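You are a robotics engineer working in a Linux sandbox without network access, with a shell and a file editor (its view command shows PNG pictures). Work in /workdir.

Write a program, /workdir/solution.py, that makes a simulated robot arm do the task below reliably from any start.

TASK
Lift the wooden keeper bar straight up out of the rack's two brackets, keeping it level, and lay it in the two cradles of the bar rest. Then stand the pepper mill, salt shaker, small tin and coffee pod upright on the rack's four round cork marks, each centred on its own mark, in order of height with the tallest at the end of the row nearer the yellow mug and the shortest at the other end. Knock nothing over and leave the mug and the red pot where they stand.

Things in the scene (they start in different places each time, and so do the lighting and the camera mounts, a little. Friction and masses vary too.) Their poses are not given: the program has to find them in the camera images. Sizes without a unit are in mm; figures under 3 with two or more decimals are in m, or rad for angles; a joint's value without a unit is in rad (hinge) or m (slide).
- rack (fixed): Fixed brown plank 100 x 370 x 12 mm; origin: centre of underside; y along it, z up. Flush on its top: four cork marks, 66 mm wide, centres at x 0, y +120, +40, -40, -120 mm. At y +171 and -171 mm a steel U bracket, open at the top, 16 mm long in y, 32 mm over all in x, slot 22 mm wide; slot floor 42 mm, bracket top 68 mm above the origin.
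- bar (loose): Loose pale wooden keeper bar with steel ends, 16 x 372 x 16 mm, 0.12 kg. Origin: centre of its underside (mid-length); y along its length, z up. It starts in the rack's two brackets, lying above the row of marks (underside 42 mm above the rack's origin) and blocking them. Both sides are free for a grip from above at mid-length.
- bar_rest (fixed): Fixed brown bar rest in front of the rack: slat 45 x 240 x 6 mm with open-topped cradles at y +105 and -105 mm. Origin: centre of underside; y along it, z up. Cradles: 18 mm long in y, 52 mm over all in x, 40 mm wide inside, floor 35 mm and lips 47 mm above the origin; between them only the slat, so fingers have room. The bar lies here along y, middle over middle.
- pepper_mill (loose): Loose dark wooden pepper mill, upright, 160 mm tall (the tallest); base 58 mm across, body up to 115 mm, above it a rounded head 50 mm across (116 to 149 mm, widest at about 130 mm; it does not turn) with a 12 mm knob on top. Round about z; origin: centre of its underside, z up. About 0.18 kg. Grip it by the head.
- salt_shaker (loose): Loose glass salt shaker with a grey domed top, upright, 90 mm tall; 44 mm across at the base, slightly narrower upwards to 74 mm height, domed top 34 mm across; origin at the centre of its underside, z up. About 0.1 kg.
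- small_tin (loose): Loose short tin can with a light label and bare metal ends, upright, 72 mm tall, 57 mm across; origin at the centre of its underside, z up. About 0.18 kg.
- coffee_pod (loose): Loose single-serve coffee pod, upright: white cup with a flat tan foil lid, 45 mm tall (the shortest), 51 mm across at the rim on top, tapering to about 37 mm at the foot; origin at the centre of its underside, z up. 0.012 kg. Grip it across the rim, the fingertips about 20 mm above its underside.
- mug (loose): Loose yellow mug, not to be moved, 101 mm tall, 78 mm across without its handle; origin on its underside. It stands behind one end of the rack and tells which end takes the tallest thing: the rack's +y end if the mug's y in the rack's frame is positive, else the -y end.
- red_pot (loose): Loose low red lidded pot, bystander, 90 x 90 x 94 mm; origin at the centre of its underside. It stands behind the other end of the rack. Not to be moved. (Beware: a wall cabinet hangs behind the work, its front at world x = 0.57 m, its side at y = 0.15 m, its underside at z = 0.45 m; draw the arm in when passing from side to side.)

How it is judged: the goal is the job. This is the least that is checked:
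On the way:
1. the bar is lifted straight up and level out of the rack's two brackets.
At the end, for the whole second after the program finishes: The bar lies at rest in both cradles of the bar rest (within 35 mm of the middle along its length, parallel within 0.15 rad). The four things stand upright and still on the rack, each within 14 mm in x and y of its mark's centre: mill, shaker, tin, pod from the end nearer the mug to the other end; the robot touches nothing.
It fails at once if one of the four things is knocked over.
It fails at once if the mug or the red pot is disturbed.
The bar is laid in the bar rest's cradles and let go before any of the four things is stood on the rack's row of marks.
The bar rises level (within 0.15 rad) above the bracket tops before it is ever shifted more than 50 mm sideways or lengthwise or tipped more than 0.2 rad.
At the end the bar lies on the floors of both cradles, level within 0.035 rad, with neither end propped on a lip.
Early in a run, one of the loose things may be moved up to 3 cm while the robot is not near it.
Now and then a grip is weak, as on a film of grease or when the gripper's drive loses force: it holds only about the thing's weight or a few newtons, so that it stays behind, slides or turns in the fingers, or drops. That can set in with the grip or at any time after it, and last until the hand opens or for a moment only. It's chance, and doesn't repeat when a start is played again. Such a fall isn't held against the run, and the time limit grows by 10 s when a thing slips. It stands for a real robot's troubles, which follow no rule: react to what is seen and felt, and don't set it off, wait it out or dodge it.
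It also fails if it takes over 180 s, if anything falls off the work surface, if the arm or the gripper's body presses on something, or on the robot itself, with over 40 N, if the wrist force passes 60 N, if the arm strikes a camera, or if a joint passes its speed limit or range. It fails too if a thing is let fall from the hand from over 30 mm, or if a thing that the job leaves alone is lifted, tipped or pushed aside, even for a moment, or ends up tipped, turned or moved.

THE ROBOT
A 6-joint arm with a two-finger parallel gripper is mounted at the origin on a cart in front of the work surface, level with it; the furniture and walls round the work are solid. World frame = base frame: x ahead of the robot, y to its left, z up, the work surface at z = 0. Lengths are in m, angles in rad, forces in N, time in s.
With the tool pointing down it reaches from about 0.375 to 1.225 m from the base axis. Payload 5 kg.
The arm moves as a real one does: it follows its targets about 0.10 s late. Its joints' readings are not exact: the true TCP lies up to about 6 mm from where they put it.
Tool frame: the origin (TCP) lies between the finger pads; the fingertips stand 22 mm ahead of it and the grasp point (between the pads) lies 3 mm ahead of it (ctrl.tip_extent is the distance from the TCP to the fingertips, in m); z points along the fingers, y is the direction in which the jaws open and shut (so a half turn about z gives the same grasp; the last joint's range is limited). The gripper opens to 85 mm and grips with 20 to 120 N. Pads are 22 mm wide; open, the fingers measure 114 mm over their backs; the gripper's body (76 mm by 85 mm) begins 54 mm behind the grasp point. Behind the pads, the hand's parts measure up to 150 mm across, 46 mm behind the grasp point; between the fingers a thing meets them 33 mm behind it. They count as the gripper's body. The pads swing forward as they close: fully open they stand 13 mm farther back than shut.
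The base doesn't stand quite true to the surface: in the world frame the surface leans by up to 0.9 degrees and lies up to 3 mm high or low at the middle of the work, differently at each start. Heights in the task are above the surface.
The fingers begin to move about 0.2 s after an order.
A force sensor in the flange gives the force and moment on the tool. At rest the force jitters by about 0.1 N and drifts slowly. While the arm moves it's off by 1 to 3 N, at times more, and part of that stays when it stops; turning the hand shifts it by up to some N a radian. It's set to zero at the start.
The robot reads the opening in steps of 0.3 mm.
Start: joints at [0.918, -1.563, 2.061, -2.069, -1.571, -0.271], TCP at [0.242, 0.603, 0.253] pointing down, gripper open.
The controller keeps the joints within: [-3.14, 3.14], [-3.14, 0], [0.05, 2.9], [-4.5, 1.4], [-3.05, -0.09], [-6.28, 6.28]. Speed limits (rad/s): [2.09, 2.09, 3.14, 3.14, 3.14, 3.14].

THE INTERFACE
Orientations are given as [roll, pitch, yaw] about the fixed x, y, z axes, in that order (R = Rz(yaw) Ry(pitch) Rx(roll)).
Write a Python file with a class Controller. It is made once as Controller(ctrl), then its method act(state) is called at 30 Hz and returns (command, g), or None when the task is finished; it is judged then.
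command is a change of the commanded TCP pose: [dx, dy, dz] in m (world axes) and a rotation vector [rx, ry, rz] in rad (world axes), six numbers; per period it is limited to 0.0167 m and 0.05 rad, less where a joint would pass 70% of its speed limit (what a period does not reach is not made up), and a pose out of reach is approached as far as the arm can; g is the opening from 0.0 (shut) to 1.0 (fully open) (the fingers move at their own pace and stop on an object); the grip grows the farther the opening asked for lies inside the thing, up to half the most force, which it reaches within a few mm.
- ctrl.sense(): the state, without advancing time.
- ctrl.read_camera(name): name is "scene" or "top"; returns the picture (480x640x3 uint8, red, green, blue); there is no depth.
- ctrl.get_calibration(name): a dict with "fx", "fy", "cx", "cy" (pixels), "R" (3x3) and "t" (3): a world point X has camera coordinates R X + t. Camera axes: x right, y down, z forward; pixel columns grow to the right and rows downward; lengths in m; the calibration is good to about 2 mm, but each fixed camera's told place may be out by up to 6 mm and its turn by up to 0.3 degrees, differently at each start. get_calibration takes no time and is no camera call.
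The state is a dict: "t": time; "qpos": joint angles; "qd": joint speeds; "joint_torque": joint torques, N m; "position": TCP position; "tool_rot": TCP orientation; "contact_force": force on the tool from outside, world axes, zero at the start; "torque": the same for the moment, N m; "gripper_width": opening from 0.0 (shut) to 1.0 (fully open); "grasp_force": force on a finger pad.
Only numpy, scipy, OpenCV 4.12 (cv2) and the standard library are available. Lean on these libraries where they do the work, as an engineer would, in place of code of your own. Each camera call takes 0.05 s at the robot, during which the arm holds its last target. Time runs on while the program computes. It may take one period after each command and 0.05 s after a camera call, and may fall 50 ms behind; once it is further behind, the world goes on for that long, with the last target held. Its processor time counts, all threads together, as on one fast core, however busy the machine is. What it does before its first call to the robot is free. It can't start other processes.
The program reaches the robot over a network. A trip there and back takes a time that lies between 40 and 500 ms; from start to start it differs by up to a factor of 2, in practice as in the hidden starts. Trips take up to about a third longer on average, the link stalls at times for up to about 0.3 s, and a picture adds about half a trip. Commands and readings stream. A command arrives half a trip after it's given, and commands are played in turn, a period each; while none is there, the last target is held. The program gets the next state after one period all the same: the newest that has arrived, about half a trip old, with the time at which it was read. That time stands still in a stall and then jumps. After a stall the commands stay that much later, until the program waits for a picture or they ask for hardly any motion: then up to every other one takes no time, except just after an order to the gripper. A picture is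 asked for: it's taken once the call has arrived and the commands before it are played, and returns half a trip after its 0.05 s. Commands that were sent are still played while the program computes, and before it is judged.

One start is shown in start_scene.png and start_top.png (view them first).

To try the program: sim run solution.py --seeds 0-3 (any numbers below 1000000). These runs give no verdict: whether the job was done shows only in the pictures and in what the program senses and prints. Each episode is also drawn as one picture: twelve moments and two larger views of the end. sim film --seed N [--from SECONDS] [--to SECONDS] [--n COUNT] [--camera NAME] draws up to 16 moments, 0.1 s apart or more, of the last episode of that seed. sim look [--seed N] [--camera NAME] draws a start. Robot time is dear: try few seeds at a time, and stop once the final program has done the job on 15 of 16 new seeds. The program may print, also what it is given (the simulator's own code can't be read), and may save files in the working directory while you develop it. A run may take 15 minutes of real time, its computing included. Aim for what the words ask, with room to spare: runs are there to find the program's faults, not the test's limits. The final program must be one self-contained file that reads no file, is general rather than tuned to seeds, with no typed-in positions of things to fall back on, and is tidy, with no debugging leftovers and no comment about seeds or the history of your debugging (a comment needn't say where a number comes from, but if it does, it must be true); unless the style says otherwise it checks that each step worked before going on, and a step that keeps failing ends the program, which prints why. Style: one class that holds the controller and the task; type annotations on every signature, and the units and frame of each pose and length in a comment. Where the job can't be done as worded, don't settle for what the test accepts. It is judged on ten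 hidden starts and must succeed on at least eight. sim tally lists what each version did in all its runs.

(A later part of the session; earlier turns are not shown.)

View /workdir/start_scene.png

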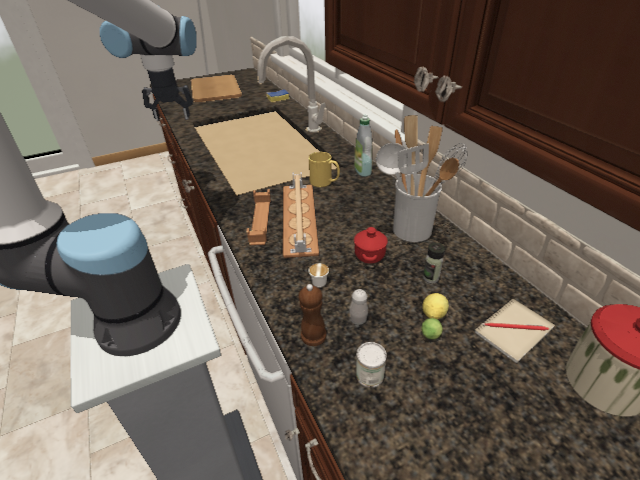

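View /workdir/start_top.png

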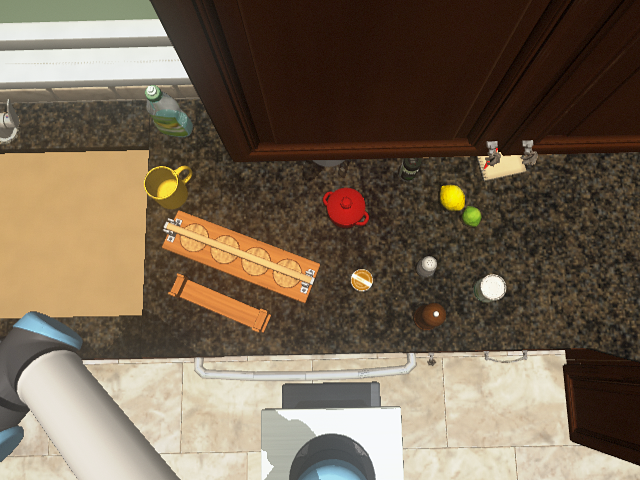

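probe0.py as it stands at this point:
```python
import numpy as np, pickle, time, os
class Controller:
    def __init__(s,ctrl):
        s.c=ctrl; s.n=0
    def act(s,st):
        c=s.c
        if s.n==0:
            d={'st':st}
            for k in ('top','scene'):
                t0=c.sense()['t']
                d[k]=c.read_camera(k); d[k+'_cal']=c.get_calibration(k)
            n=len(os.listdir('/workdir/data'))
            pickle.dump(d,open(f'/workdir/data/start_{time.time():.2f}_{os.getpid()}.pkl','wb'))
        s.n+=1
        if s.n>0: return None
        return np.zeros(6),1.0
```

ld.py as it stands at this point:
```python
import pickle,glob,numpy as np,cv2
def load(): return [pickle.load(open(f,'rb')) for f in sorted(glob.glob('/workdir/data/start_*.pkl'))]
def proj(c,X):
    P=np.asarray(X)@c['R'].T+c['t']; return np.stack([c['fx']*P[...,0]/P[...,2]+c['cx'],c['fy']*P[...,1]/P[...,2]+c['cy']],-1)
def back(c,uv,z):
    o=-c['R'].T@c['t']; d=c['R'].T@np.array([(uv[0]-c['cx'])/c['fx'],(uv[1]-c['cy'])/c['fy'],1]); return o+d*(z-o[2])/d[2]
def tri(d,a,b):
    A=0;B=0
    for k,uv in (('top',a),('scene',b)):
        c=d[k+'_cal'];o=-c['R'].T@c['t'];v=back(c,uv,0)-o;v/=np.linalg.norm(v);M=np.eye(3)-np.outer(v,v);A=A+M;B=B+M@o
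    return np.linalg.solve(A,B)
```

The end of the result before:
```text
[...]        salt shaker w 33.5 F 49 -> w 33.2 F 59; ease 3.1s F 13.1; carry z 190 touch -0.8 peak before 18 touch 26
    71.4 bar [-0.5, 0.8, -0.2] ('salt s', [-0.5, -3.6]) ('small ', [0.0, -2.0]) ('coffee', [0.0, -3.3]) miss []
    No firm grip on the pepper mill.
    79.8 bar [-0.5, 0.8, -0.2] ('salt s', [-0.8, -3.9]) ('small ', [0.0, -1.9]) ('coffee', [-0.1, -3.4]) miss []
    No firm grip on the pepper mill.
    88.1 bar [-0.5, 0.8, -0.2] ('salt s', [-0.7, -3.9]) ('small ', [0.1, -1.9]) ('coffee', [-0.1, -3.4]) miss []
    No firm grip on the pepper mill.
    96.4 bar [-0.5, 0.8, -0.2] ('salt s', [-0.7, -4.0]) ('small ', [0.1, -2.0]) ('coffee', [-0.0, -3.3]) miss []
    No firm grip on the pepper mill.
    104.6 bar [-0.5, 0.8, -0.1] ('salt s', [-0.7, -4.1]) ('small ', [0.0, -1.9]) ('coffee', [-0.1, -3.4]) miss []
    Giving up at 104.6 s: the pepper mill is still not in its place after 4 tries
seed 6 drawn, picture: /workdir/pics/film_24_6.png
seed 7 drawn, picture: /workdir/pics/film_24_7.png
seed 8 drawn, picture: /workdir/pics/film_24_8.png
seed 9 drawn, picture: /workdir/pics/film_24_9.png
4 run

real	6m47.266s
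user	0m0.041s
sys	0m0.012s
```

```bash
cd /workdir; f=logs/222431_1769.log; awk '{t=$2} t>57.2&&t<71.5 && NR%7==0' $f; for f in logs/22243*.log; do grep 'g45.00' $f | awk '$2>73 && $NF!="F0.0"' | tail -1; done; python3 -c "
import pickle,cv2,numpy as np
T=[]
for i in ('222431_1773','222431_1772'):
  P=pickle.load(open(f'logs/{i}.pkl','rb'))
  T.append(np.hstack([cv2.resize(p[0][200:330,140:330,::-1],None,fx=3.4,fy=3.4,interpolation=cv2.INTER_CUBIC) for p in (P[4],P[5],P[-1])]))
cv2.imwrite('v.png',np.vstack(T))"; sim film --seed 8 --from 56 --to 71 --n 12
```

View /workdir/v.png

```text
- 57.30 [ 432.5  -99.9   74.2 -163.4] [0.1 0.3 0.2] [-0.6  1.4  9.7] g31.00 w34.16 F25.4
carry 57.51 [ 432.5  -99.9   78.9 -163.4] [ 0.2  0.1 -4.3] [-3.2  2.2 14.1] g31.00 w32.85 F58.3
carry 57.77 [ 432.5  -99.9   79.2 -163.4] [ 0.2  0.2 -4.5] [-2.   1.2  8.1] g31.00 w32.85 F58.5
carry 57.99 [ 432.5  -99.9   79.2 -163.4] [-0.1  0.4 -0.6] [ 0.6 -0.1 -1.1] g31.00 w32.85 F58.7
carry 58.23 [ 432.5  -99.9  101.4 -163.4] [ -0.1   0.4 -22.2] [ 1.1 -0.6 -1. ] g31.00 w32.85 F58.7
carry 58.42 [ 432.5  -99.9  154.5 -163.4] [ -0.3   0.5 -70.1] [ 0.3 -0.1 -2.8] g31.00 w32.85 F58.7
carry 58.67 [ 432.5  -99.9  198.1 -163.4] [ -0.1   0.4 -74. ] [ 1.5  0.  -3.3] g31.00 w32.85 F58.7
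carry 58.91 [ 433.4  -94.7  206.  -163.4] [ -0.7  -5.  -29. ] [ 0.5 -0.9  0.3] g31.00 w32.85 F58.7
carry 59.16 [ 441.1  -52.1  206.  -163.4] [ -8.4 -47.1  -1.1] [ 1.3 -1.  -0.4] g31.00 w32.85 F58.7
carry 59.38 [ 454.1   19.9  206.  -163.4] [-18.  -99.6  -0. ] [ 1.2 -2.6 -0.2] g31.00 w32.85 F58.7
carry 59.63 [ 467.3   92.9  206.  -163.4] [ -18.9 -105.7   -0. ] [ 1.1 -0.2 -1.2] g31.00 w32.85 F58.7
carry 59.85 [ 480.5  165.8  206.  -163.4] [ -19.8 -111.1    0. ] [-0.1 -0.5 -0.8] g31.00 w32.85 F58.7
carry 60.09 [ 493.2  236.1  206.  -163.4] [-1.89e+01 -1.06e+02  1.00e-01] [ 3.2 -0.5 -0.8] g31.00 w32.85 F58.7
carry 60.33 [ 499.7  272.6  206.  -163.4] [-11.9 -67.1   0.1] [ 1.4  0.3 -1.7] g31.00 w32.85 F58.7
carry 60.56 [ 500.2  275.2  194.5 -163.4] [ -4.7 -25.2  11.5] [ 1.5  0.5 -0.1] g31.00 w32.85 F58.7
carry 60.79 [ 500.2  275.2  149.1 -163.4] [-0.3 -0.9 56.5] [ 1.5  0.4 -0.2] g31.00 w32.85 F58.7
carry 61.03 [ 500.2  275.2  122.1 -163.4] [ 0.2  0.5 61. ] [ 1.7 -0.2  0.5] g31.00 w32.85 F58.7
ease 61.24 [ 500.2  275.2  121.4 -163.4] [-0.1  0.3 20.6] [ 0.8 -0.4 -1.6] g33.23 w32.85 F58.7
ease 61.50 [ 500.2  275.2  121.4 -163.4] [-0.3  0.3  0.2] [ 0.9 -0.1 -0.8] g33.23 w32.85 F58.7
ease 61.72 [ 500.2  275.2  121.4 -163.4] [-0.1  0.3 -0. ] [ 1.  -0.3 -1. ] g33.23 w33.50 F42.1
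ease 61.92 [ 500.2  275.2  121.4 -163.4] [-0.1  0.3 -0. ] [ 0.8 -0.6 -1.1] g33.96 w33.50 F42.1
ease 62.20 [ 500.2  275.2  121.4 -163.4] [-0.1  0.3 -0. ] [ 1.2 -0.1 -1.1] g33.96 w33.50 F42.1
ease 62.42 [ 500.2  275.2  121.4 -163.4] [-0.1  0.3 -0. ] [ 0.8 -0.2 -1.1] g33.96 w34.16 F26.7
ease 62.66 [ 500.2  275.2  121.4 -163.4] [-0.1  0.3 -0. ] [ 0.6 -0.1 -1. ] g34.67 w34.16 F26.7
ease 62.89 [ 500.2  275.2  121.4 -163.4] [-0.1  0.3 -0. ] [ 0.9 -0.1 -1. ] g34.67 w34.16 F26.7
ease 63.12 [ 500.2  275.2  121.4 -163.4] [-0.1  0.3 -0. ] [ 0.8 -0.1 -1.2] g34.67 w34.82 F14.3
ease 63.35 [ 500.2  275.2  121.4 -163.4] [-0.1  0.3 -0. ] [ 0.8 -0.2 -1.1] g34.67 w34.82 F14.3
feel 63.59 [ 500.2  275.2  120.8 -163.4] [-0.1  0.4  0.6] [ 0.7 -0.1 -0.5] g34.93 w34.82 F14.3
feel 63.83 [ 500.2  275.2  119.4 -163.4] [-0.1  0.3  1.7] [ 1.1 -0.4 -0.7] g34.93 w34.82 F10.5
feel 64.05 [ 500.2  275.2  118.  -163.4] [-0.1  0.3  2. ] [ 0.8 -0.4 -1. ] g34.93 w34.82 F10.5
feel 64.29 [ 500.2  275.2  116.6 -163.4] [-0.1  0.3  2. ] [ 0.8 -0.3 -0.8] g34.93 w34.82 F10.5
feel 64.53 [ 500.2  275.2  115.2 -163.4] [-0.1  0.3  2. ] [ 1.1 -0.5 -0.6] g34.93 w34.82 F10.5
feel 64.73 [ 500.2  275.2  113.8 -163.4] [-0.1  0.3  2.1] [ 1.7 -0.2 -0.5] g34.93 w34.82 F10.5
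feel 64.98 [ 500.2  275.2  112.4 -163.4] [-0.1  0.3  2. ] [ 1.2 -0.2  0.2] g34.93 w34.82 F10.5
feel 65.23 [ 500.2  275.2  111.  -163.4] [-0.1  0.3  2. ] [ 0.7 -0.1 -0.4] g34.93 w34.82 F10.5
feel 65.46 [ 500.2  275.2  109.6 -163.4] [-0.1  0.3  2.2] [ 1.1  0.1 -0.8] g34.93 w34.82 F10.5
feel 65.69 [ 500.2  275.2  108.2 -163.4] [-0.1  0.4  2.2] [ 1.6 -0.1 -0.6] g34.93 w34.82 F10.5
feel 65.92 [ 500.2  275.2  106.8 -163.4] [-0.1  0.3  2.2] [ 1.2 -0.1 -0.4] g34.93 w34.82 F10.5
feel 66.17 [ 500.2  275.2  105.4 -163.4] [-0.1  0.3  2.2] [ 0.7 -0.6 -0.6] g34.93 w34.82 F10.5
feel 66.39 [ 500.2  275.2  104.  -163.4] [-0.1  0.3  2.2] [ 1.1  0.  -0.5] g34.93 w34.82 F10.5
feel 66.60 [ 500.2  275.2  102.6 -163.4] [-0.1  0.3  2.4] [ 1.4  0.1 -0.8] g34.93 w34.82 F10.5
feel 66.86 [ 500.2  275.2  101.2 -163.4] [-0.1  0.3  2.2] [ 1.4 -0.9 -0.5] g34.93 w34.82 F10.5
feel 67.08 [ 500.2  275.2   99.8 -163.4] [-0.1  0.3  2.3] [ 1.3 -0.3 -0.9] g34.93 w34.82 F10.5
feel 67.33 [ 500.2  275.2   98.4 -163.4] [-0.1  0.4  2.3] [ 1.4 -0.2 -0.7] g34.93 w34.82 F10.5
feel 67.56 [ 500.2  275.2   97.  -163.4] [-0.1  0.3  2.3] [ 0.8 -0.9 -1.1] g34.93 w34.82 F10.5
feel 67.80 [ 500.2  275.2   95.6 -163.4] [-0.1  0.3  2.2] [ 1.2 -0.4 -1.2] g34.93 w34.82 F10.5
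feel 68.03 [ 500.2  275.2   94.2 -163.4] [-0.1  0.3  2.2] [ 1.   0.1 -0.7] g34.93 w34.82 F10.5
feel 68.26 [ 500.2  275.2   92.8 -163.4] [-0.1  0.3  2.3] [ 1.1  0.2 -0.9] g34.93 w34.82 F10.5
feel 68.49 [ 500.2  275.2   91.4 -163.4] [-0.1  0.3  2.3] [ 1.1 -0.4 -0.9] g34.93 w34.82 F10.5
feel 68.73 [ 500.2  275.2   90.  -163.4] [-0.1  0.3  2.2] [ 1.1 -0.9 -1. ] g34.93 w34.82 F10.5
feel 68.97 [ 500.2  275.2   88.6 -163.4] [-0.1  0.3  2.2] [ 0.5 -0.4 -0.9] g34.93 w34.82 F10.5
feel 69.17 [ 500.2  275.2   87.2 -163.4] [-0.1  0.3  2.4] [ 0.9 -0.3 -1. ] g34.93 w34.82 F10.5
feel 69.42 [ 500.2  275.2   85.8 -163.4] [-0.1  0.3  2.3] [ 0.8  0.4 -0.9] g34.93 w34.82 F10.5
feel 69.67 [ 500.2  275.2   84.4 -163.4] [-0.1  0.3  2.2] [ 1.  -0.5 -1.6] g34.93 w34.82 F10.5
feel 69.87 [ 500.2  275.2   84.2 -163.4] [0.4 0.6 1.8] [-5.1  0.3 19.6] g34.93 w34.82 F13.6
- 70.13 [ 500.2  275.2   84.2 -163.4] [1.  0.8 1.4] [-10.5   1.   35.7] g62.00 w35.14 F16.3
- 70.32 [ 500.2  275.2   84.2 -163.4] [1.  0.8 1.4] [-10.7   1.1  35.9] g62.00 w35.14 F16.3
- 70.60 [ 500.2  275.2   85.8 -163.4] [-0.   0.4 -1.6] [ 0.9 -0.2 -0.1] g62.00 w61.75 F0.0
- 70.83 [ 500.2  275.2  132.9 -163.4] [ -0.1   0.4 -48.7] [ 1.1 -0.2 -1.1] g62.00 w62.08 F0.0
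- 71.07 [ 494.7  282.2  151.4 -168.1] [  5.3  -6.8 -42.2] [ 1.  -0.2 -1.4] g85.00 w62.08 F0.0
- 71.28 [ 450.3  338.7  169.3 -205.7] [ 50.1 -62.6 -22.8] [ 2.6 -0.3  1. ] g85.00 w62.08 F0.0
- 108.01 [ 500.9 -221.8  138.3 -163.4] [0.1 0.1 0.4] [-1.9  0.4  8.8] g45.00 w45.98 F44.5
- 101.17 [ 465.4 -214.   139.4 -166.6] [ 0.1 -0.   0.3] [-2.1  0.3  7.9] g45.00 w45.98 F38.5
carry 95.35 [ 465.2  120.   177.5 -331.9] [ 0.2 -0.  32.4] [-0.5 -0.1 -3.8] g45.00 w45.98 F54.6
- 104.82 [ 410.9  -88.6  137.9 -285.6] [ 0.  -0.1  0.1] [-5.1  1.5 11.9] g45.00 w45.98 F32.6
picture: /workdir/pics/part_0_8.png
```

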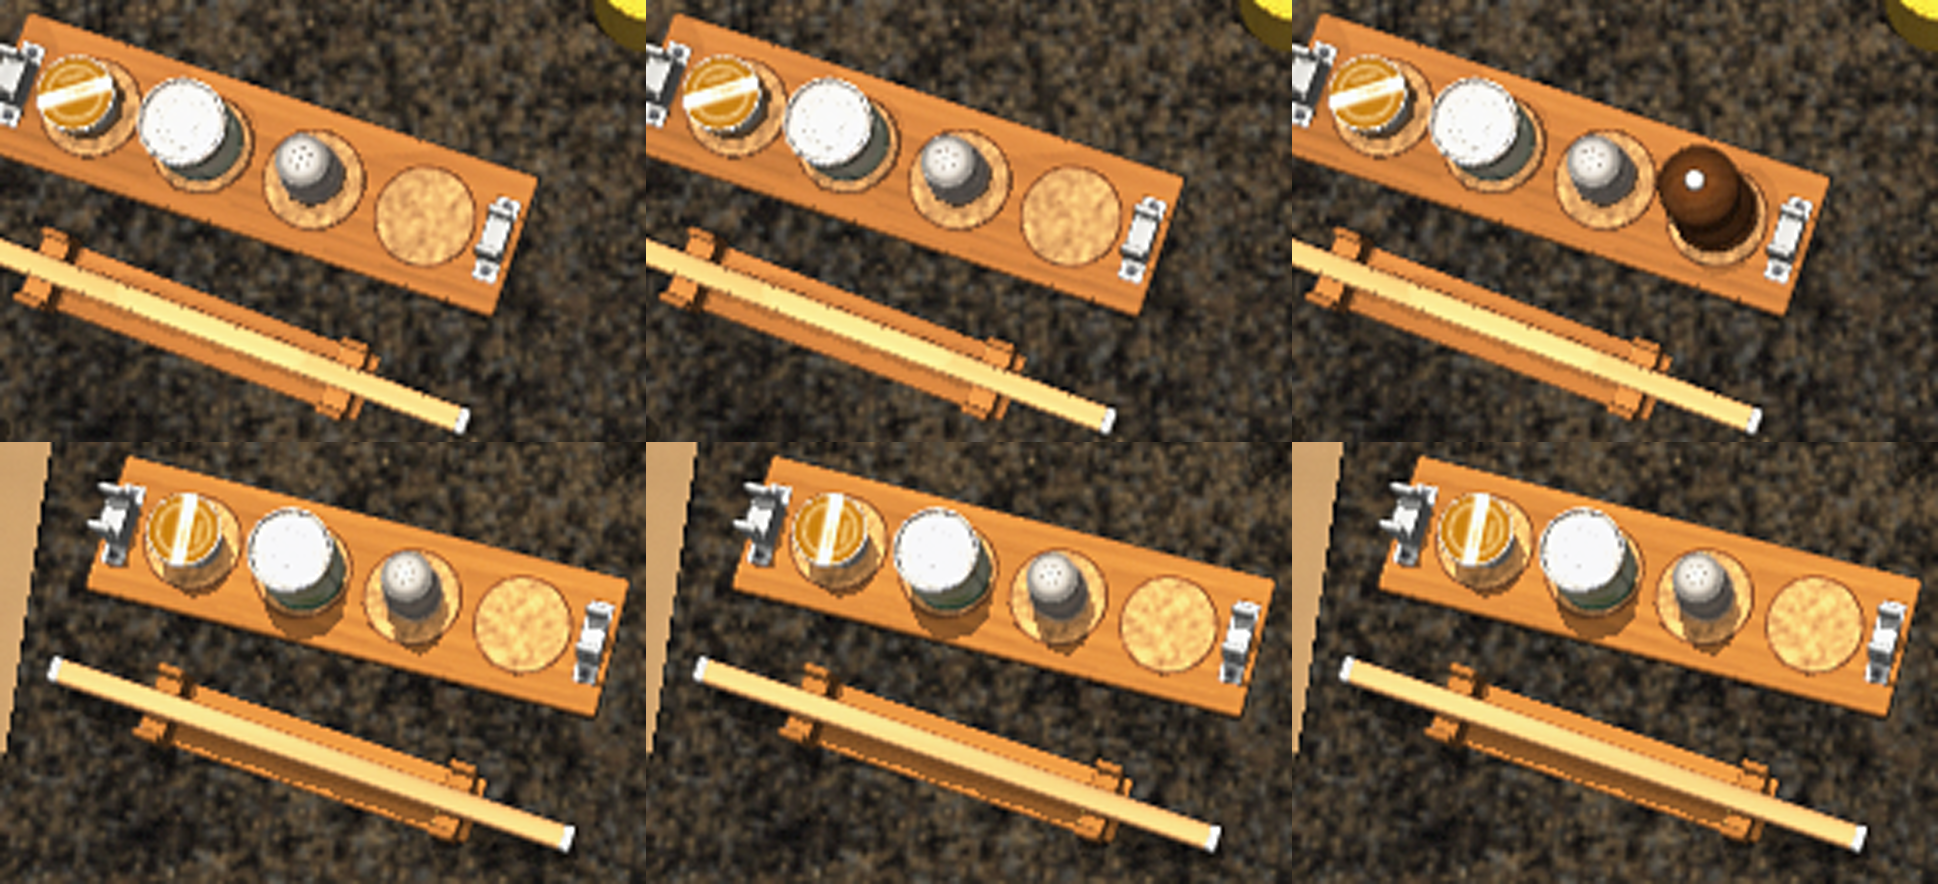

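```bash
cd /workdir; sim run probe0.py --seeds 100-131 | grep -c ran; cat > tv2.py <<'E'
from ld import *
import sys
exec(open('solution.py').read())
np.set_printoptions(precision=2,suppress=True,linewidth=220)
cv2.setNumThreads(1)
S=[(d['top'],d['top_cal'],None,None) for d in load()]
for f in sorted(glob.glob('logs/*.pkl')):
    P=pickle.load(open(f,'rb')); S+=[(p[0],p[3],p[1],p[4]) for p in (P[len(P)//2],P[-1]) if len(p)>4]
R=[]
mml=cv2.minMaxLoc
for i,(im,cal,pr,fx) in enumerate(S):
    c=Controller.__new__(Controller);c.calibration=cal;c.projection=c._camera_matrix(np.zeros(6)) if pr is None else pr;c.rack=None;c.bystanders={};c.dbg={}
    im=c._counter_only(im)
    if fx is None: c._find_fixtures(im);c._find_bystanders(im)
    else: c.rack,c.rest=fx
    b=c._find_bar(im)
    rec=[]
    def spy(a):
        r=mml(a);q=mml(cv2.circle(a.copy(),r[3],20,0,-1));rec.append((r[1],q[1],*c._cell_xy(q[3])));return r
    cv2.minMaxLoc=spy;th=c._find_things(im);cv2.minMaxLoc=mml
    rec=np.array(rec);R.append(rec)
    print(i,rec[:,0],rec[:,1],rec[:,2:].ravel(),None if b is None else (c._local(c.rack,b[:2])*1e3).round(),c._local(c.rack,c.rest[:2]),*[c._local(c.rack,v) for v in c.bystanders.values()],'maxx %.3f minr %.3f'%(max(p[0] for p in th.values()),min(np.hypot(*p) for p in th.values())))
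R=np.array(R);print(R[:,:,0].min(0),R[:,:,1].max(0))
E
python3 tv2.py
```

View /workdir/pics/part_0_8.png

```text
32
0 [1.   0.95 1.   0.72] [0.46 0.3  0.4  0.11] [ 0.71 -0.45  0.4  -0.33  0.34 -0.24  0.45 -0.08] [ 1. -1.] [-0.12 -0.02] [0.16 0.14] [ 0.14 -0.25] maxx 0.473 minr 0.419
1 [1.   1.   0.98 0.94] [0.51 0.57 0.48 0.1 ] [ 0.72 -0.39  0.69 -0.44  0.45 -0.1   0.39 -0.26] [1. 3.] [-0.12  0.02] [ 0.19 -0.19] [0.11 0.2 ] maxx 0.459 minr 0.447
2 [0.96 1.   1.   0.91] [0.45 0.55 0.51 0.09] [ 0.71 -0.46  0.68 -0.39  0.69 -0.44  0.36 -0.26] [-1. -1.] [-0.12 -0.02] [0.14 0.18] [ 0.17 -0.21] maxx 0.456 minr 0.429
3 [0.99 0.98 0.99 0.86] [0.4  0.47 0.43 0.12] [ 0.72 -0.45  0.72 -0.37  0.43 -0.08  0.41 -0.37] [-0.  1.] [-0.12  0.01] [0.1  0.22] [ 0.21 -0.2 ] maxx 0.470 minr 0.444
4 [1.   1.   1.   0.94] [0.58 0.57 0.75 0.44] [ 0.71 -0.46  0.67 -0.38  0.69 -0.43  0.47  0.12] [ 0. -1.] [-0.12  0.01] [ 0.19 -0.19] [0.1 0.2] maxx 0.471 minr 0.431
5 [0.95 0.98 1.   0.96] [0.52 0.49 0.47 0.21] [ 0.72 -0.46  0.67 -0.39  0.69 -0.43  0.49 -0.25] [ 1. -1.] [-0.12  0.01] [ 0.17 -0.22] [0.13 0.16] maxx 0.469 minr 0.428
6 [1.   1.   1.   0.95] [0.43 0.43 0.49 0.79] [ 0.69 -0.41  0.68 -0.38  0.41 -0.36  0.46  0.08] [1. 1.] [-0.12 -0.01] [0.12 0.19] [ 0.18 -0.21] maxx 0.476 minr 0.431
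7 [0.98 0.96 1.   0.81] [0.49 0.61 0.47 0.15] [ 0.72 -0.47  0.69 -0.44  0.69 -0.44  0.38 -0.25] [-0.  3.] [-0.12 -0.01] [ 0.2  -0.22] [0.13 0.17] maxx 0.463 minr 0.439
8 [0.98 1.   1.   0.94] [0.46 0.59 0.45 0.37] [ 0.71 -0.46  0.72 -0.37  0.43 -0.11  0.49  0.23] [ 0. -1.] [-0.12 -0.01] [0.17 0.16] [ 0.16 -0.26] maxx 0.482 minr 0.425
9 [0.98 1.   1.   0.75] [0.39 0.44 0.46 0.14] [ 0.7  -0.41  0.68 -0.38  0.36 -0.24  0.49 -0.23] [1. 3.] [-0.12 -0.01] [ 0.13 -0.24] [0.14 0.17] maxx 0.470 minr 0.429
10 [0.98 0.98 1.   0.86] [0.51 0.29 0.42 0.04] [ 0.72 -0.45  0.37 -0.23  0.43 -0.08  0.48 -0.23] [ 1. -3.] [-0.12  0.01] [0.09 0.2 ] [ 0.18 -0.21] maxx 0.465 minr 0.419
11 [0.96 0.98 0.98 0.89] [0.5  0.5  0.55 0.09] [ 0.72 -0.38  0.69 -0.43  0.69 -0.42  0.4  -0.38] [-0.  4.] [-0.11  0.01] [0.11 0.2 ] [ 0.21 -0.2 ] maxx 0.476 minr 0.432
12 [0.96 1.   1.   0.92] [0.49 0.44 0.46 0.43] [ 0.72 -0.44  0.67 -0.37  0.46 -0.22  0.47  0.09] [-1. -3.] [-0.12 -0.01] [ 0.15 -0.23] [0.16 0.17] maxx 0.462 minr 0.427
13 [0.94 0.99 1.   0.84] [0.48 0.53 0.46 0.05] [ 0.72 -0.45  0.68 -0.38  0.72 -0.43  0.51 -0.25] [-0. -0.] [-0.12 -0.02] [0.13 0.22] [ 0.19 -0.22] maxx 0.492 minr 0.451
14 [0.99 1.   1.   0.91] [0.46 0.57 0.46 0.11] [ 0.72 -0.38  0.68 -0.38  0.69 -0.43  0.36 -0.27] [-1.  3.] [-0.11 -0.02] [ 0.14 -0.22] [0.13 0.18] maxx 0.470 minr 0.427
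15 [1.   1.   1.   0.64] [0.4  0.3  0.43 0.14] [ 0.71 -0.46  0.38 -0.23  0.41 -0.36  0.46 -0.1 ] [0. 1.] [-0.12 -0.01] [0.1  0.19] [ 0.18 -0.2 ] maxx 0.483 minr 0.449
16 [1.   0.96 1.   0.84] [0.46 0.43 0.46 0.02] [ 0.72 -0.44  0.67 -0.38  0.44 -0.08  0.36 -0.26] [0. 2.] [-0.12  0.01] [ 0.19 -0.2 ] [0.12 0.19] maxx 0.466 minr 0.426
17 [0.98 0.52 0.95 0.9 ] [0.43 0.5  0.74 0.17] [ 0.69 -0.03  0.72 -0.37  0.72 -0.01  0.39 -0.41] [-1. -3.] [-0.12 -0.02] [0.11 0.23] [ 0.16 -0.19] maxx 0.452 minr 0.438
18 [0.97 1.   1.   0.99] [0.4  0.38 0.49 0.16] [ 0.69 -0.4   0.72 -0.37  0.41 -0.36  0.49 -0.23] [ 0. -3.] [-0.12  0.02] [0.14 0.18] [ 0.15 -0.23] maxx 0.468 minr 0.434
19 [1.   1.   1.   0.91] [0.41 0.5  0.47 0.14] [ 0.69 -0.34  0.68 -0.38  0.48 -0.21  0.45 -0.1 ] [ 0. -2.] [-0.12 -0.01] [ 0.17 -0.23] [0.14 0.17] maxx 0.483 minr 0.430
20 [0.99 0.99 0.99 0.92] [0.4  0.55 0.45 0.09] [ 0.71 -0.45  0.72 -0.37  0.45 -0.22  0.46 -0.11] [-1. -4.] [-0.12 -0.  ] [ 0.17 -0.21] [0.13 0.17] maxx 0.454 minr 0.436
21 [1.   1.   1.   0.88] [0.45 0.58 0.45 0.09] [ 0.69 -0.35  0.72 -0.38  0.36 -0.26  0.46 -0.12] [-0. -0.] [-0.12  0.02] [0.13 0.18] [ 0.18 -0.23] maxx 0.469 minr 0.450
22 [1.   0.97 0.77 0.87] [0.46 0.33 0.48 0.14] [ 0.71 -0.46  0.38 -0.32  0.34 -0.23  0.43 -0.08] [-0.  3.] [-0.12  0.  ] [ 0.16 -0.22] [0.13 0.16] maxx 0.469 minr 0.416
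23 [0.99 0.92 0.8  0.89] [0.53 0.33 0.7  0.23] [ 0.72 -0.37  0.39 -0.33  0.72 -0.02  0.49 -0.25] [-0. -3.] [-0.12 -0.02] [0.16 0.19] [ 0.16 -0.23] maxx 0.482 minr 0.430
24 [0.98 1.   1.   0.62] [0.44 0.51 0.48 0.1 ] [ 0.71 -0.44  0.72 -0.36  0.39 -0.37  0.48 -0.24] [-1. -0.] [-0.12  0.  ] [ 0.23 -0.19] [0.13 0.19] maxx 0.464 minr 0.417
25 [0.99 0.98 1.   0.98] [0.45 0.62 0.49 0.15] [ 0.71 -0.46  0.68 -0.38  0.69 -0.43  0.38 -0.25] [0. 4.] [-0.12  0.01] [0.15 0.19] [ 0.17 -0.2 ] maxx 0.485 minr 0.439
26 [0.99 1.   1.   0.95] [0.42 0.5  0.67 0.36] [ 0.71 -0.46  0.67 -0.39  0.68 -0.44  0.47  0.06] [-0.  4.] [-0.12 -0.02] [0.15 0.19] [ 0.14 -0.22] maxx 0.461 minr 0.444
27 [0.99 1.   1.   0.98] [0.46 0.42 0.48 0.19] [ 0.72 -0.46  0.67 -0.38  0.43 -0.11  0.37 -0.25] [ 0. -3.] [-0.12 -0.01] [ 0.13 -0.25] [0.15 0.16] maxx 0.458 minr 0.426
28 [1.   1.   1.   0.97] [0.47 0.57 0.63 0.17] [ 0.71 -0.45  0.67 -0.38  0.69 -0.43  0.47 -0.08] [0. 1.] [-0.12 -0.01] [ 0.15 -0.24] [0.18 0.15] maxx 0.475 minr 0.436
29 [0.98 0.98 1.   0.87] [0.74 0.55 0.64 0.14] [ 0.7  -0.44  0.66 -0.38  0.68 -0.43  0.36 -0.27] [ 0. -1.] [-0.12 -0.  ] [ 0.16 -0.18] [0.12 0.18] maxx 0.478 minr 0.428
30 [0.96 1.   1.   0.9 ] [0.54 0.57 0.73 0.14] [ 0.71 -0.45  0.67 -0.38  0.69 -0.43  0.41 -0.4 ] [-0. -4.] [-0.12  0.01] [0.1  0.18] [ 0.19 -0.23] maxx 0.480 minr 0.427
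31 [0.99 0.99 1.   0.9 ] [0.47 0.53 0.46 0.09] [ 0.72 -0.45  0.72 -0.36  0.46 -0.23  0.45 -0.08] [-0. -4.] [-0.12  0.02] [0.11 0.19] [ 0.18 -0.21] maxx 0.468 minr 0.426
32 [0.98 1.   0.99 0.85] [0.5  0.6  0.48 0.11] [ 0.72 -0.39  0.72 -0.37  0.39 -0.36  0.49 -0.25] [-0.  2.] [-0.12 -0.02] [ 0.18 -0.21] [0.14 0.18] maxx 0.468 minr 0.441
33 [1.   1.   1.   0.98] [0.47 0.56 0.51 0.17] [ 0.72 -0.46  0.67 -0.39  0.68 -0.44  0.45 -0.11] [0. 3.] [-0.11  0.  ] [ 0.14 -0.22] [0.13 0.2 ] maxx 0.459 minr 0.443
34 [1.   1.   1.   0.89] [0.46 0.61 0.48 0.09] [ 0.72 -0.38  0.72 -0.37  0.7  -0.44  0.45 -0.11] [-0.  0.] [-0.12  0.02] [0.11 0.22] [ 0.18 -0.21] maxx 0.464 minr 0.421
35 [1.   0.97 0.78 0.76] [0.38 0.49 0.53 0.18] [ 0.71 -0.37  0.72 -0.36  0.72 -0.42  0.49 -0.23] [1. 2.] [-0.12  0.02] [0.1  0.22] [ 0.19 -0.2 ] maxx 0.465 minr 0.448
36 [1.   0.96 1.   0.89] [0.37 0.34 0.5  0.04] [ 0.71 -0.44  0.72 -0.41  0.72 -0.43  0.38 -0.25] [0. 4.] [-0.12 -0.01] [0.13 0.18] [ 0.16 -0.24] maxx 0.492 minr 0.439
37 [0.95 1.   1.   0.67] [0.55 0.3  0.42 0.15] [ 0.71 -0.45  0.33 -0.26  0.45 -0.24  0.41 -0.41] [-0.  3.] [-0.12 -0.01] [0.11 0.21] [ 0.19 -0.21] maxx 0.459 minr 0.433
38 [0.99 0.98 1.   0.85] [0.45 0.62 0.46 0.11] [ 0.72 -0.38  0.7  -0.43  0.42 -0.09  0.49 -0.22] [-0. -2.] [-0.12 -0.01] [0.17 0.15] [ 0.16 -0.25] maxx 0.470 minr 0.422
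39 [1.   0.98 1.   0.91] [0.47 0.63 0.53 0.03] [ 0.71 -0.45  0.67 -0.38  0.69 -0.43  0.47 -0.23] [0. 1.] [-0.12 -0.02] [ 0.15 -0.23] [0.17 0.16] maxx 0.459 minr 0.435
40 [0.98 1.   1.   0.91] [0.47 0.66 0.45 0.14] [ 0.72 -0.38  0.72 -0.37  0.39 -0.38  0.38 -0.27] [0. 1.] [-0.12 -0.01] [ 0.17 -0.23] [0.13 0.19] maxx 0.484 minr 0.454
41 [0.97 1.   1.   0.81] [0.48 0.33 0.38 0.04] [ 0.72 -0.47  0.69 -0.44  0.42 -0.09  0.48 -0.25] [-0.  2.] [-0.12 -0.01] [ 0.15 -0.21] [0.16 0.17] maxx 0.461 minr 0.435
42 [0.97 0.95 1.   0.89] [0.43 0.55 0.44 0.1 ] [ 0.71 -0.45  0.72 -0.37  0.7  -0.43  0.39 -0.27] [0. 4.] [-0.12  0.02] [ 0.17 -0.2 ] [0.11 0.19] maxx 0.462 minr 0.455
43 [0.94 1.   1.   0.92] [0.48 0.47 0.46 0.15] [ 0.72 -0.37  0.72 -0.36  0.7  -0.43  0.41 -0.4 ] [ 0. -0.] [-0.12 -0.03] [ 0.17 -0.18] [0.12 0.21] maxx 0.455 minr 0.433
44 [1.   0.96 1.   0.72] [0.51 0.3  0.41 0.43] [ 0.72 -0.37  0.5   0.21  0.34 -0.24  0.51  0.19] [-121.  -15.] [-0.12 -0.02] maxx 0.492 minr 0.422
45 [1.   0.96 1.   0.63] [0.51 0.3  0.41 0.43] [ 0.72 -0.37  0.5   0.21  0.34 -0.24  0.51  0.19] [-121.  -15.] [-0.12 -0.02] maxx 0.492 minr 0.422
46 [0.99 0.98 1.   0.9 ] [0.46 0.53 0.64 0.44] [ 0.71 -0.45  0.67 -0.38  0.69 -0.43  0.49  0.18] [-119.  -21.] [-0.12 -0.02] maxx 0.475 minr 0.409
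47 [0.99 0.97 1.   0.91] [0.45 0.53 0.61 0.44] [ 0.71 -0.45  0.67 -0.38  0.69 -0.43  0.5   0.18] [-119.  -21.] [-0.12 -0.02] maxx 0.475 minr 0.409
48 [0.98 0.98 1.   0.92] [0.49 0.3  0.42 0.44] [ 0.72 -0.45  0.48  0.15  0.43 -0.08  0.5   0.16] [-124.   10.] [-0.12  0.01] maxx 0.477 minr 0.441
49 [0.98 0.97 1.   0.93] [0.49 0.3  0.42 0.44] [ 0.72 -0.45  0.48  0.15  0.42 -0.08  0.47  0.19] [-124.   10.] [-0.12  0.01] maxx 0.477 minr 0.433
50 [1.   1.   1.   0.89] [0.51 0.59 0.51 0.47] [ 0.72 -0.46  0.67 -0.38  0.69 -0.43  0.37  0.18] [-118.    7.] [-0.12  0.01] maxx 0.552 minr 0.422
51 [1.   1.   1.   0.88] [0.51 0.59 0.52 0.49] [ 0.72 -0.46  0.67 -0.38  0.69 -0.43  0.37  0.18] [-118.    7.] [-0.12  0.01] maxx 0.552 minr 0.422
52 [0.96 1.   1.   0.83] [0.52 0.48 0.46 0.43] [ 0.72 -0.45  0.67 -0.38  0.37 -0.26  0.54  0.25] [-126.   14.] [-0.12  0.01] maxx 0.541 minr 0.450
53 [0.98 1.   1.   0.83] [0.52 0.51 0.45 0.43] [ 0.72 -0.45  0.72 -0.36  0.69 -0.43  0.54  0.25] [-126.   14.] [-0.12  0.01] maxx 0.541 minr 0.434
54 [0.99 1.   1.   0.91] [0.45 0.56 0.46 0.48] [ 0.71 -0.45  0.68 -0.39  0.5   0.28  0.37  0.25] [-126.   -6.] [-0.12 -0.01] maxx 0.500 minr 0.487
55 [0.99 1.   1.   0.9 ] [0.44 0.55 0.45 0.49] [ 0.71 -0.45  0.68 -0.39  0.5   0.27  0.37  0.24] [-126.   -6.] [-0.12 -0.01] maxx 0.501 minr 0.487
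56 [0.98 1.   1.   0.8 ] [0.39 0.56 0.43 0.42] [ 0.7  -0.41  0.72 -0.37  0.5   0.16  0.51  0.27] [-125.   -7.] [-0.12 -0.01] maxx 0.527 minr 0.511
57 [0.97 1.   1.   0.8 ] [0.39 0.58 0.45 0.43] [ 0.7  -0.34  0.72 -0.37  0.5   0.16  0.51  0.27] [-125.   -7.] [-0.12 -0.01] maxx 0.527 minr 0.513
58 [0.98 1.   1.   0.91] [0.49 0.61 0.48 0.44] [ 0.72 -0.47  0.69 -0.43  0.49  0.19  0.54  0.26] [-117.   -9.] [-0.12 -0.01] maxx 0.544 minr 0.439
59 [1.   1.   1.   0.91] [0.48 0.59 0.48 0.44] [ 0.72 -0.47  0.69 -0.43  0.49  0.19  0.51  0.29] [-117.   -9.] [-0.12 -0.01] maxx 0.544 minr 0.479
60 [1.   1.   1.   0.99] [0.45 0.43 0.5  0.64] [ 0.69 -0.41  0.68 -0.38  0.51  0.25  0.36  0.12] [-119.  -11.] [-0.12 -0.01] maxx 0.512 minr 0.419
61 [1.   1.   1.   0.99] [0.44 0.42 0.51 0.65] [ 0.69 -0.41  0.68 -0.38  0.51  0.25  0.36  0.12] [-119.  -11.] [-0.12 -0.01] maxx 0.512 minr 0.421
[0.94 0.52 0.77 0.62] [0.74 0.66 0.75 0.79]
```

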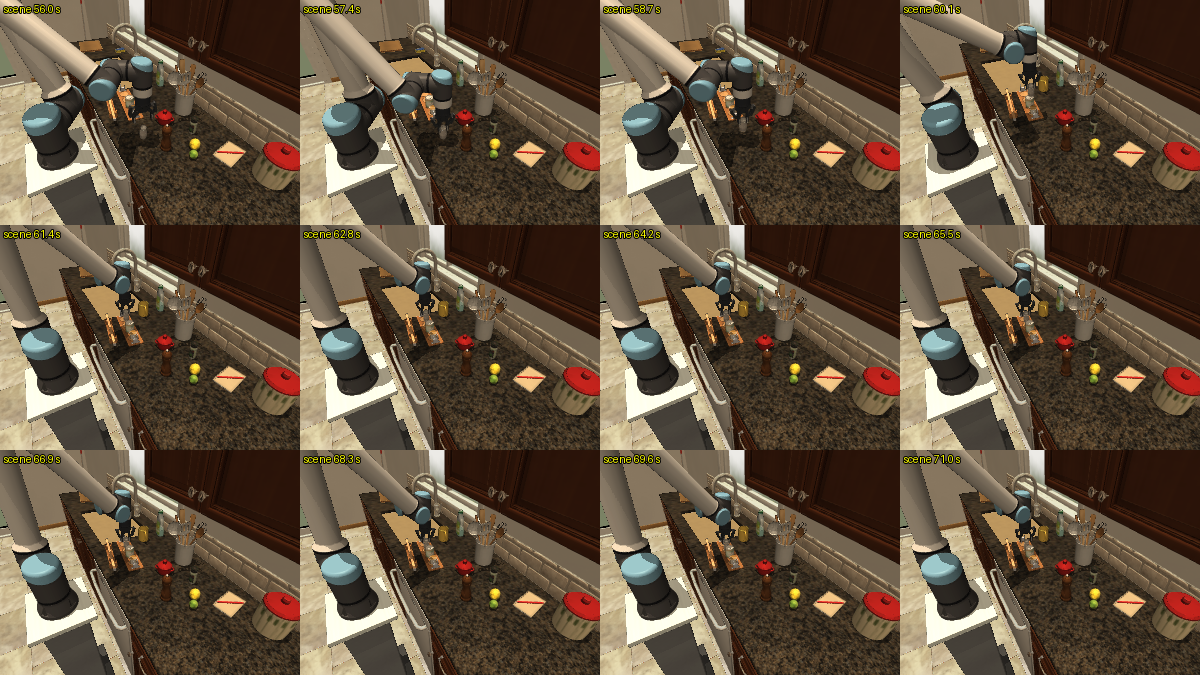

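```bash
cd /workdir; python3 -c "
from ld import *
D=load();T=[]
for i in (17,22,23,35,15,24,6,26):
    im=D[i]['top'];w=im.min(2);print(i,np.percentile(w[:345],99))
    T.append(cv2.resize(im[190:340,140:520,::-1],None,fx=2.6,fy=2.6,interpolation=cv2.INTER_CUBIC))
cv2.imwrite('v.png',np.vstack([np.hstack(T[i*2:i*2+2]) for i in range(4)]))"
```

View /workdir/v.png

```text
17 240.0
22 223.0
23 233.0
35 223.0
15 228.0
24 231.0
6 231.0
26 235.0
```

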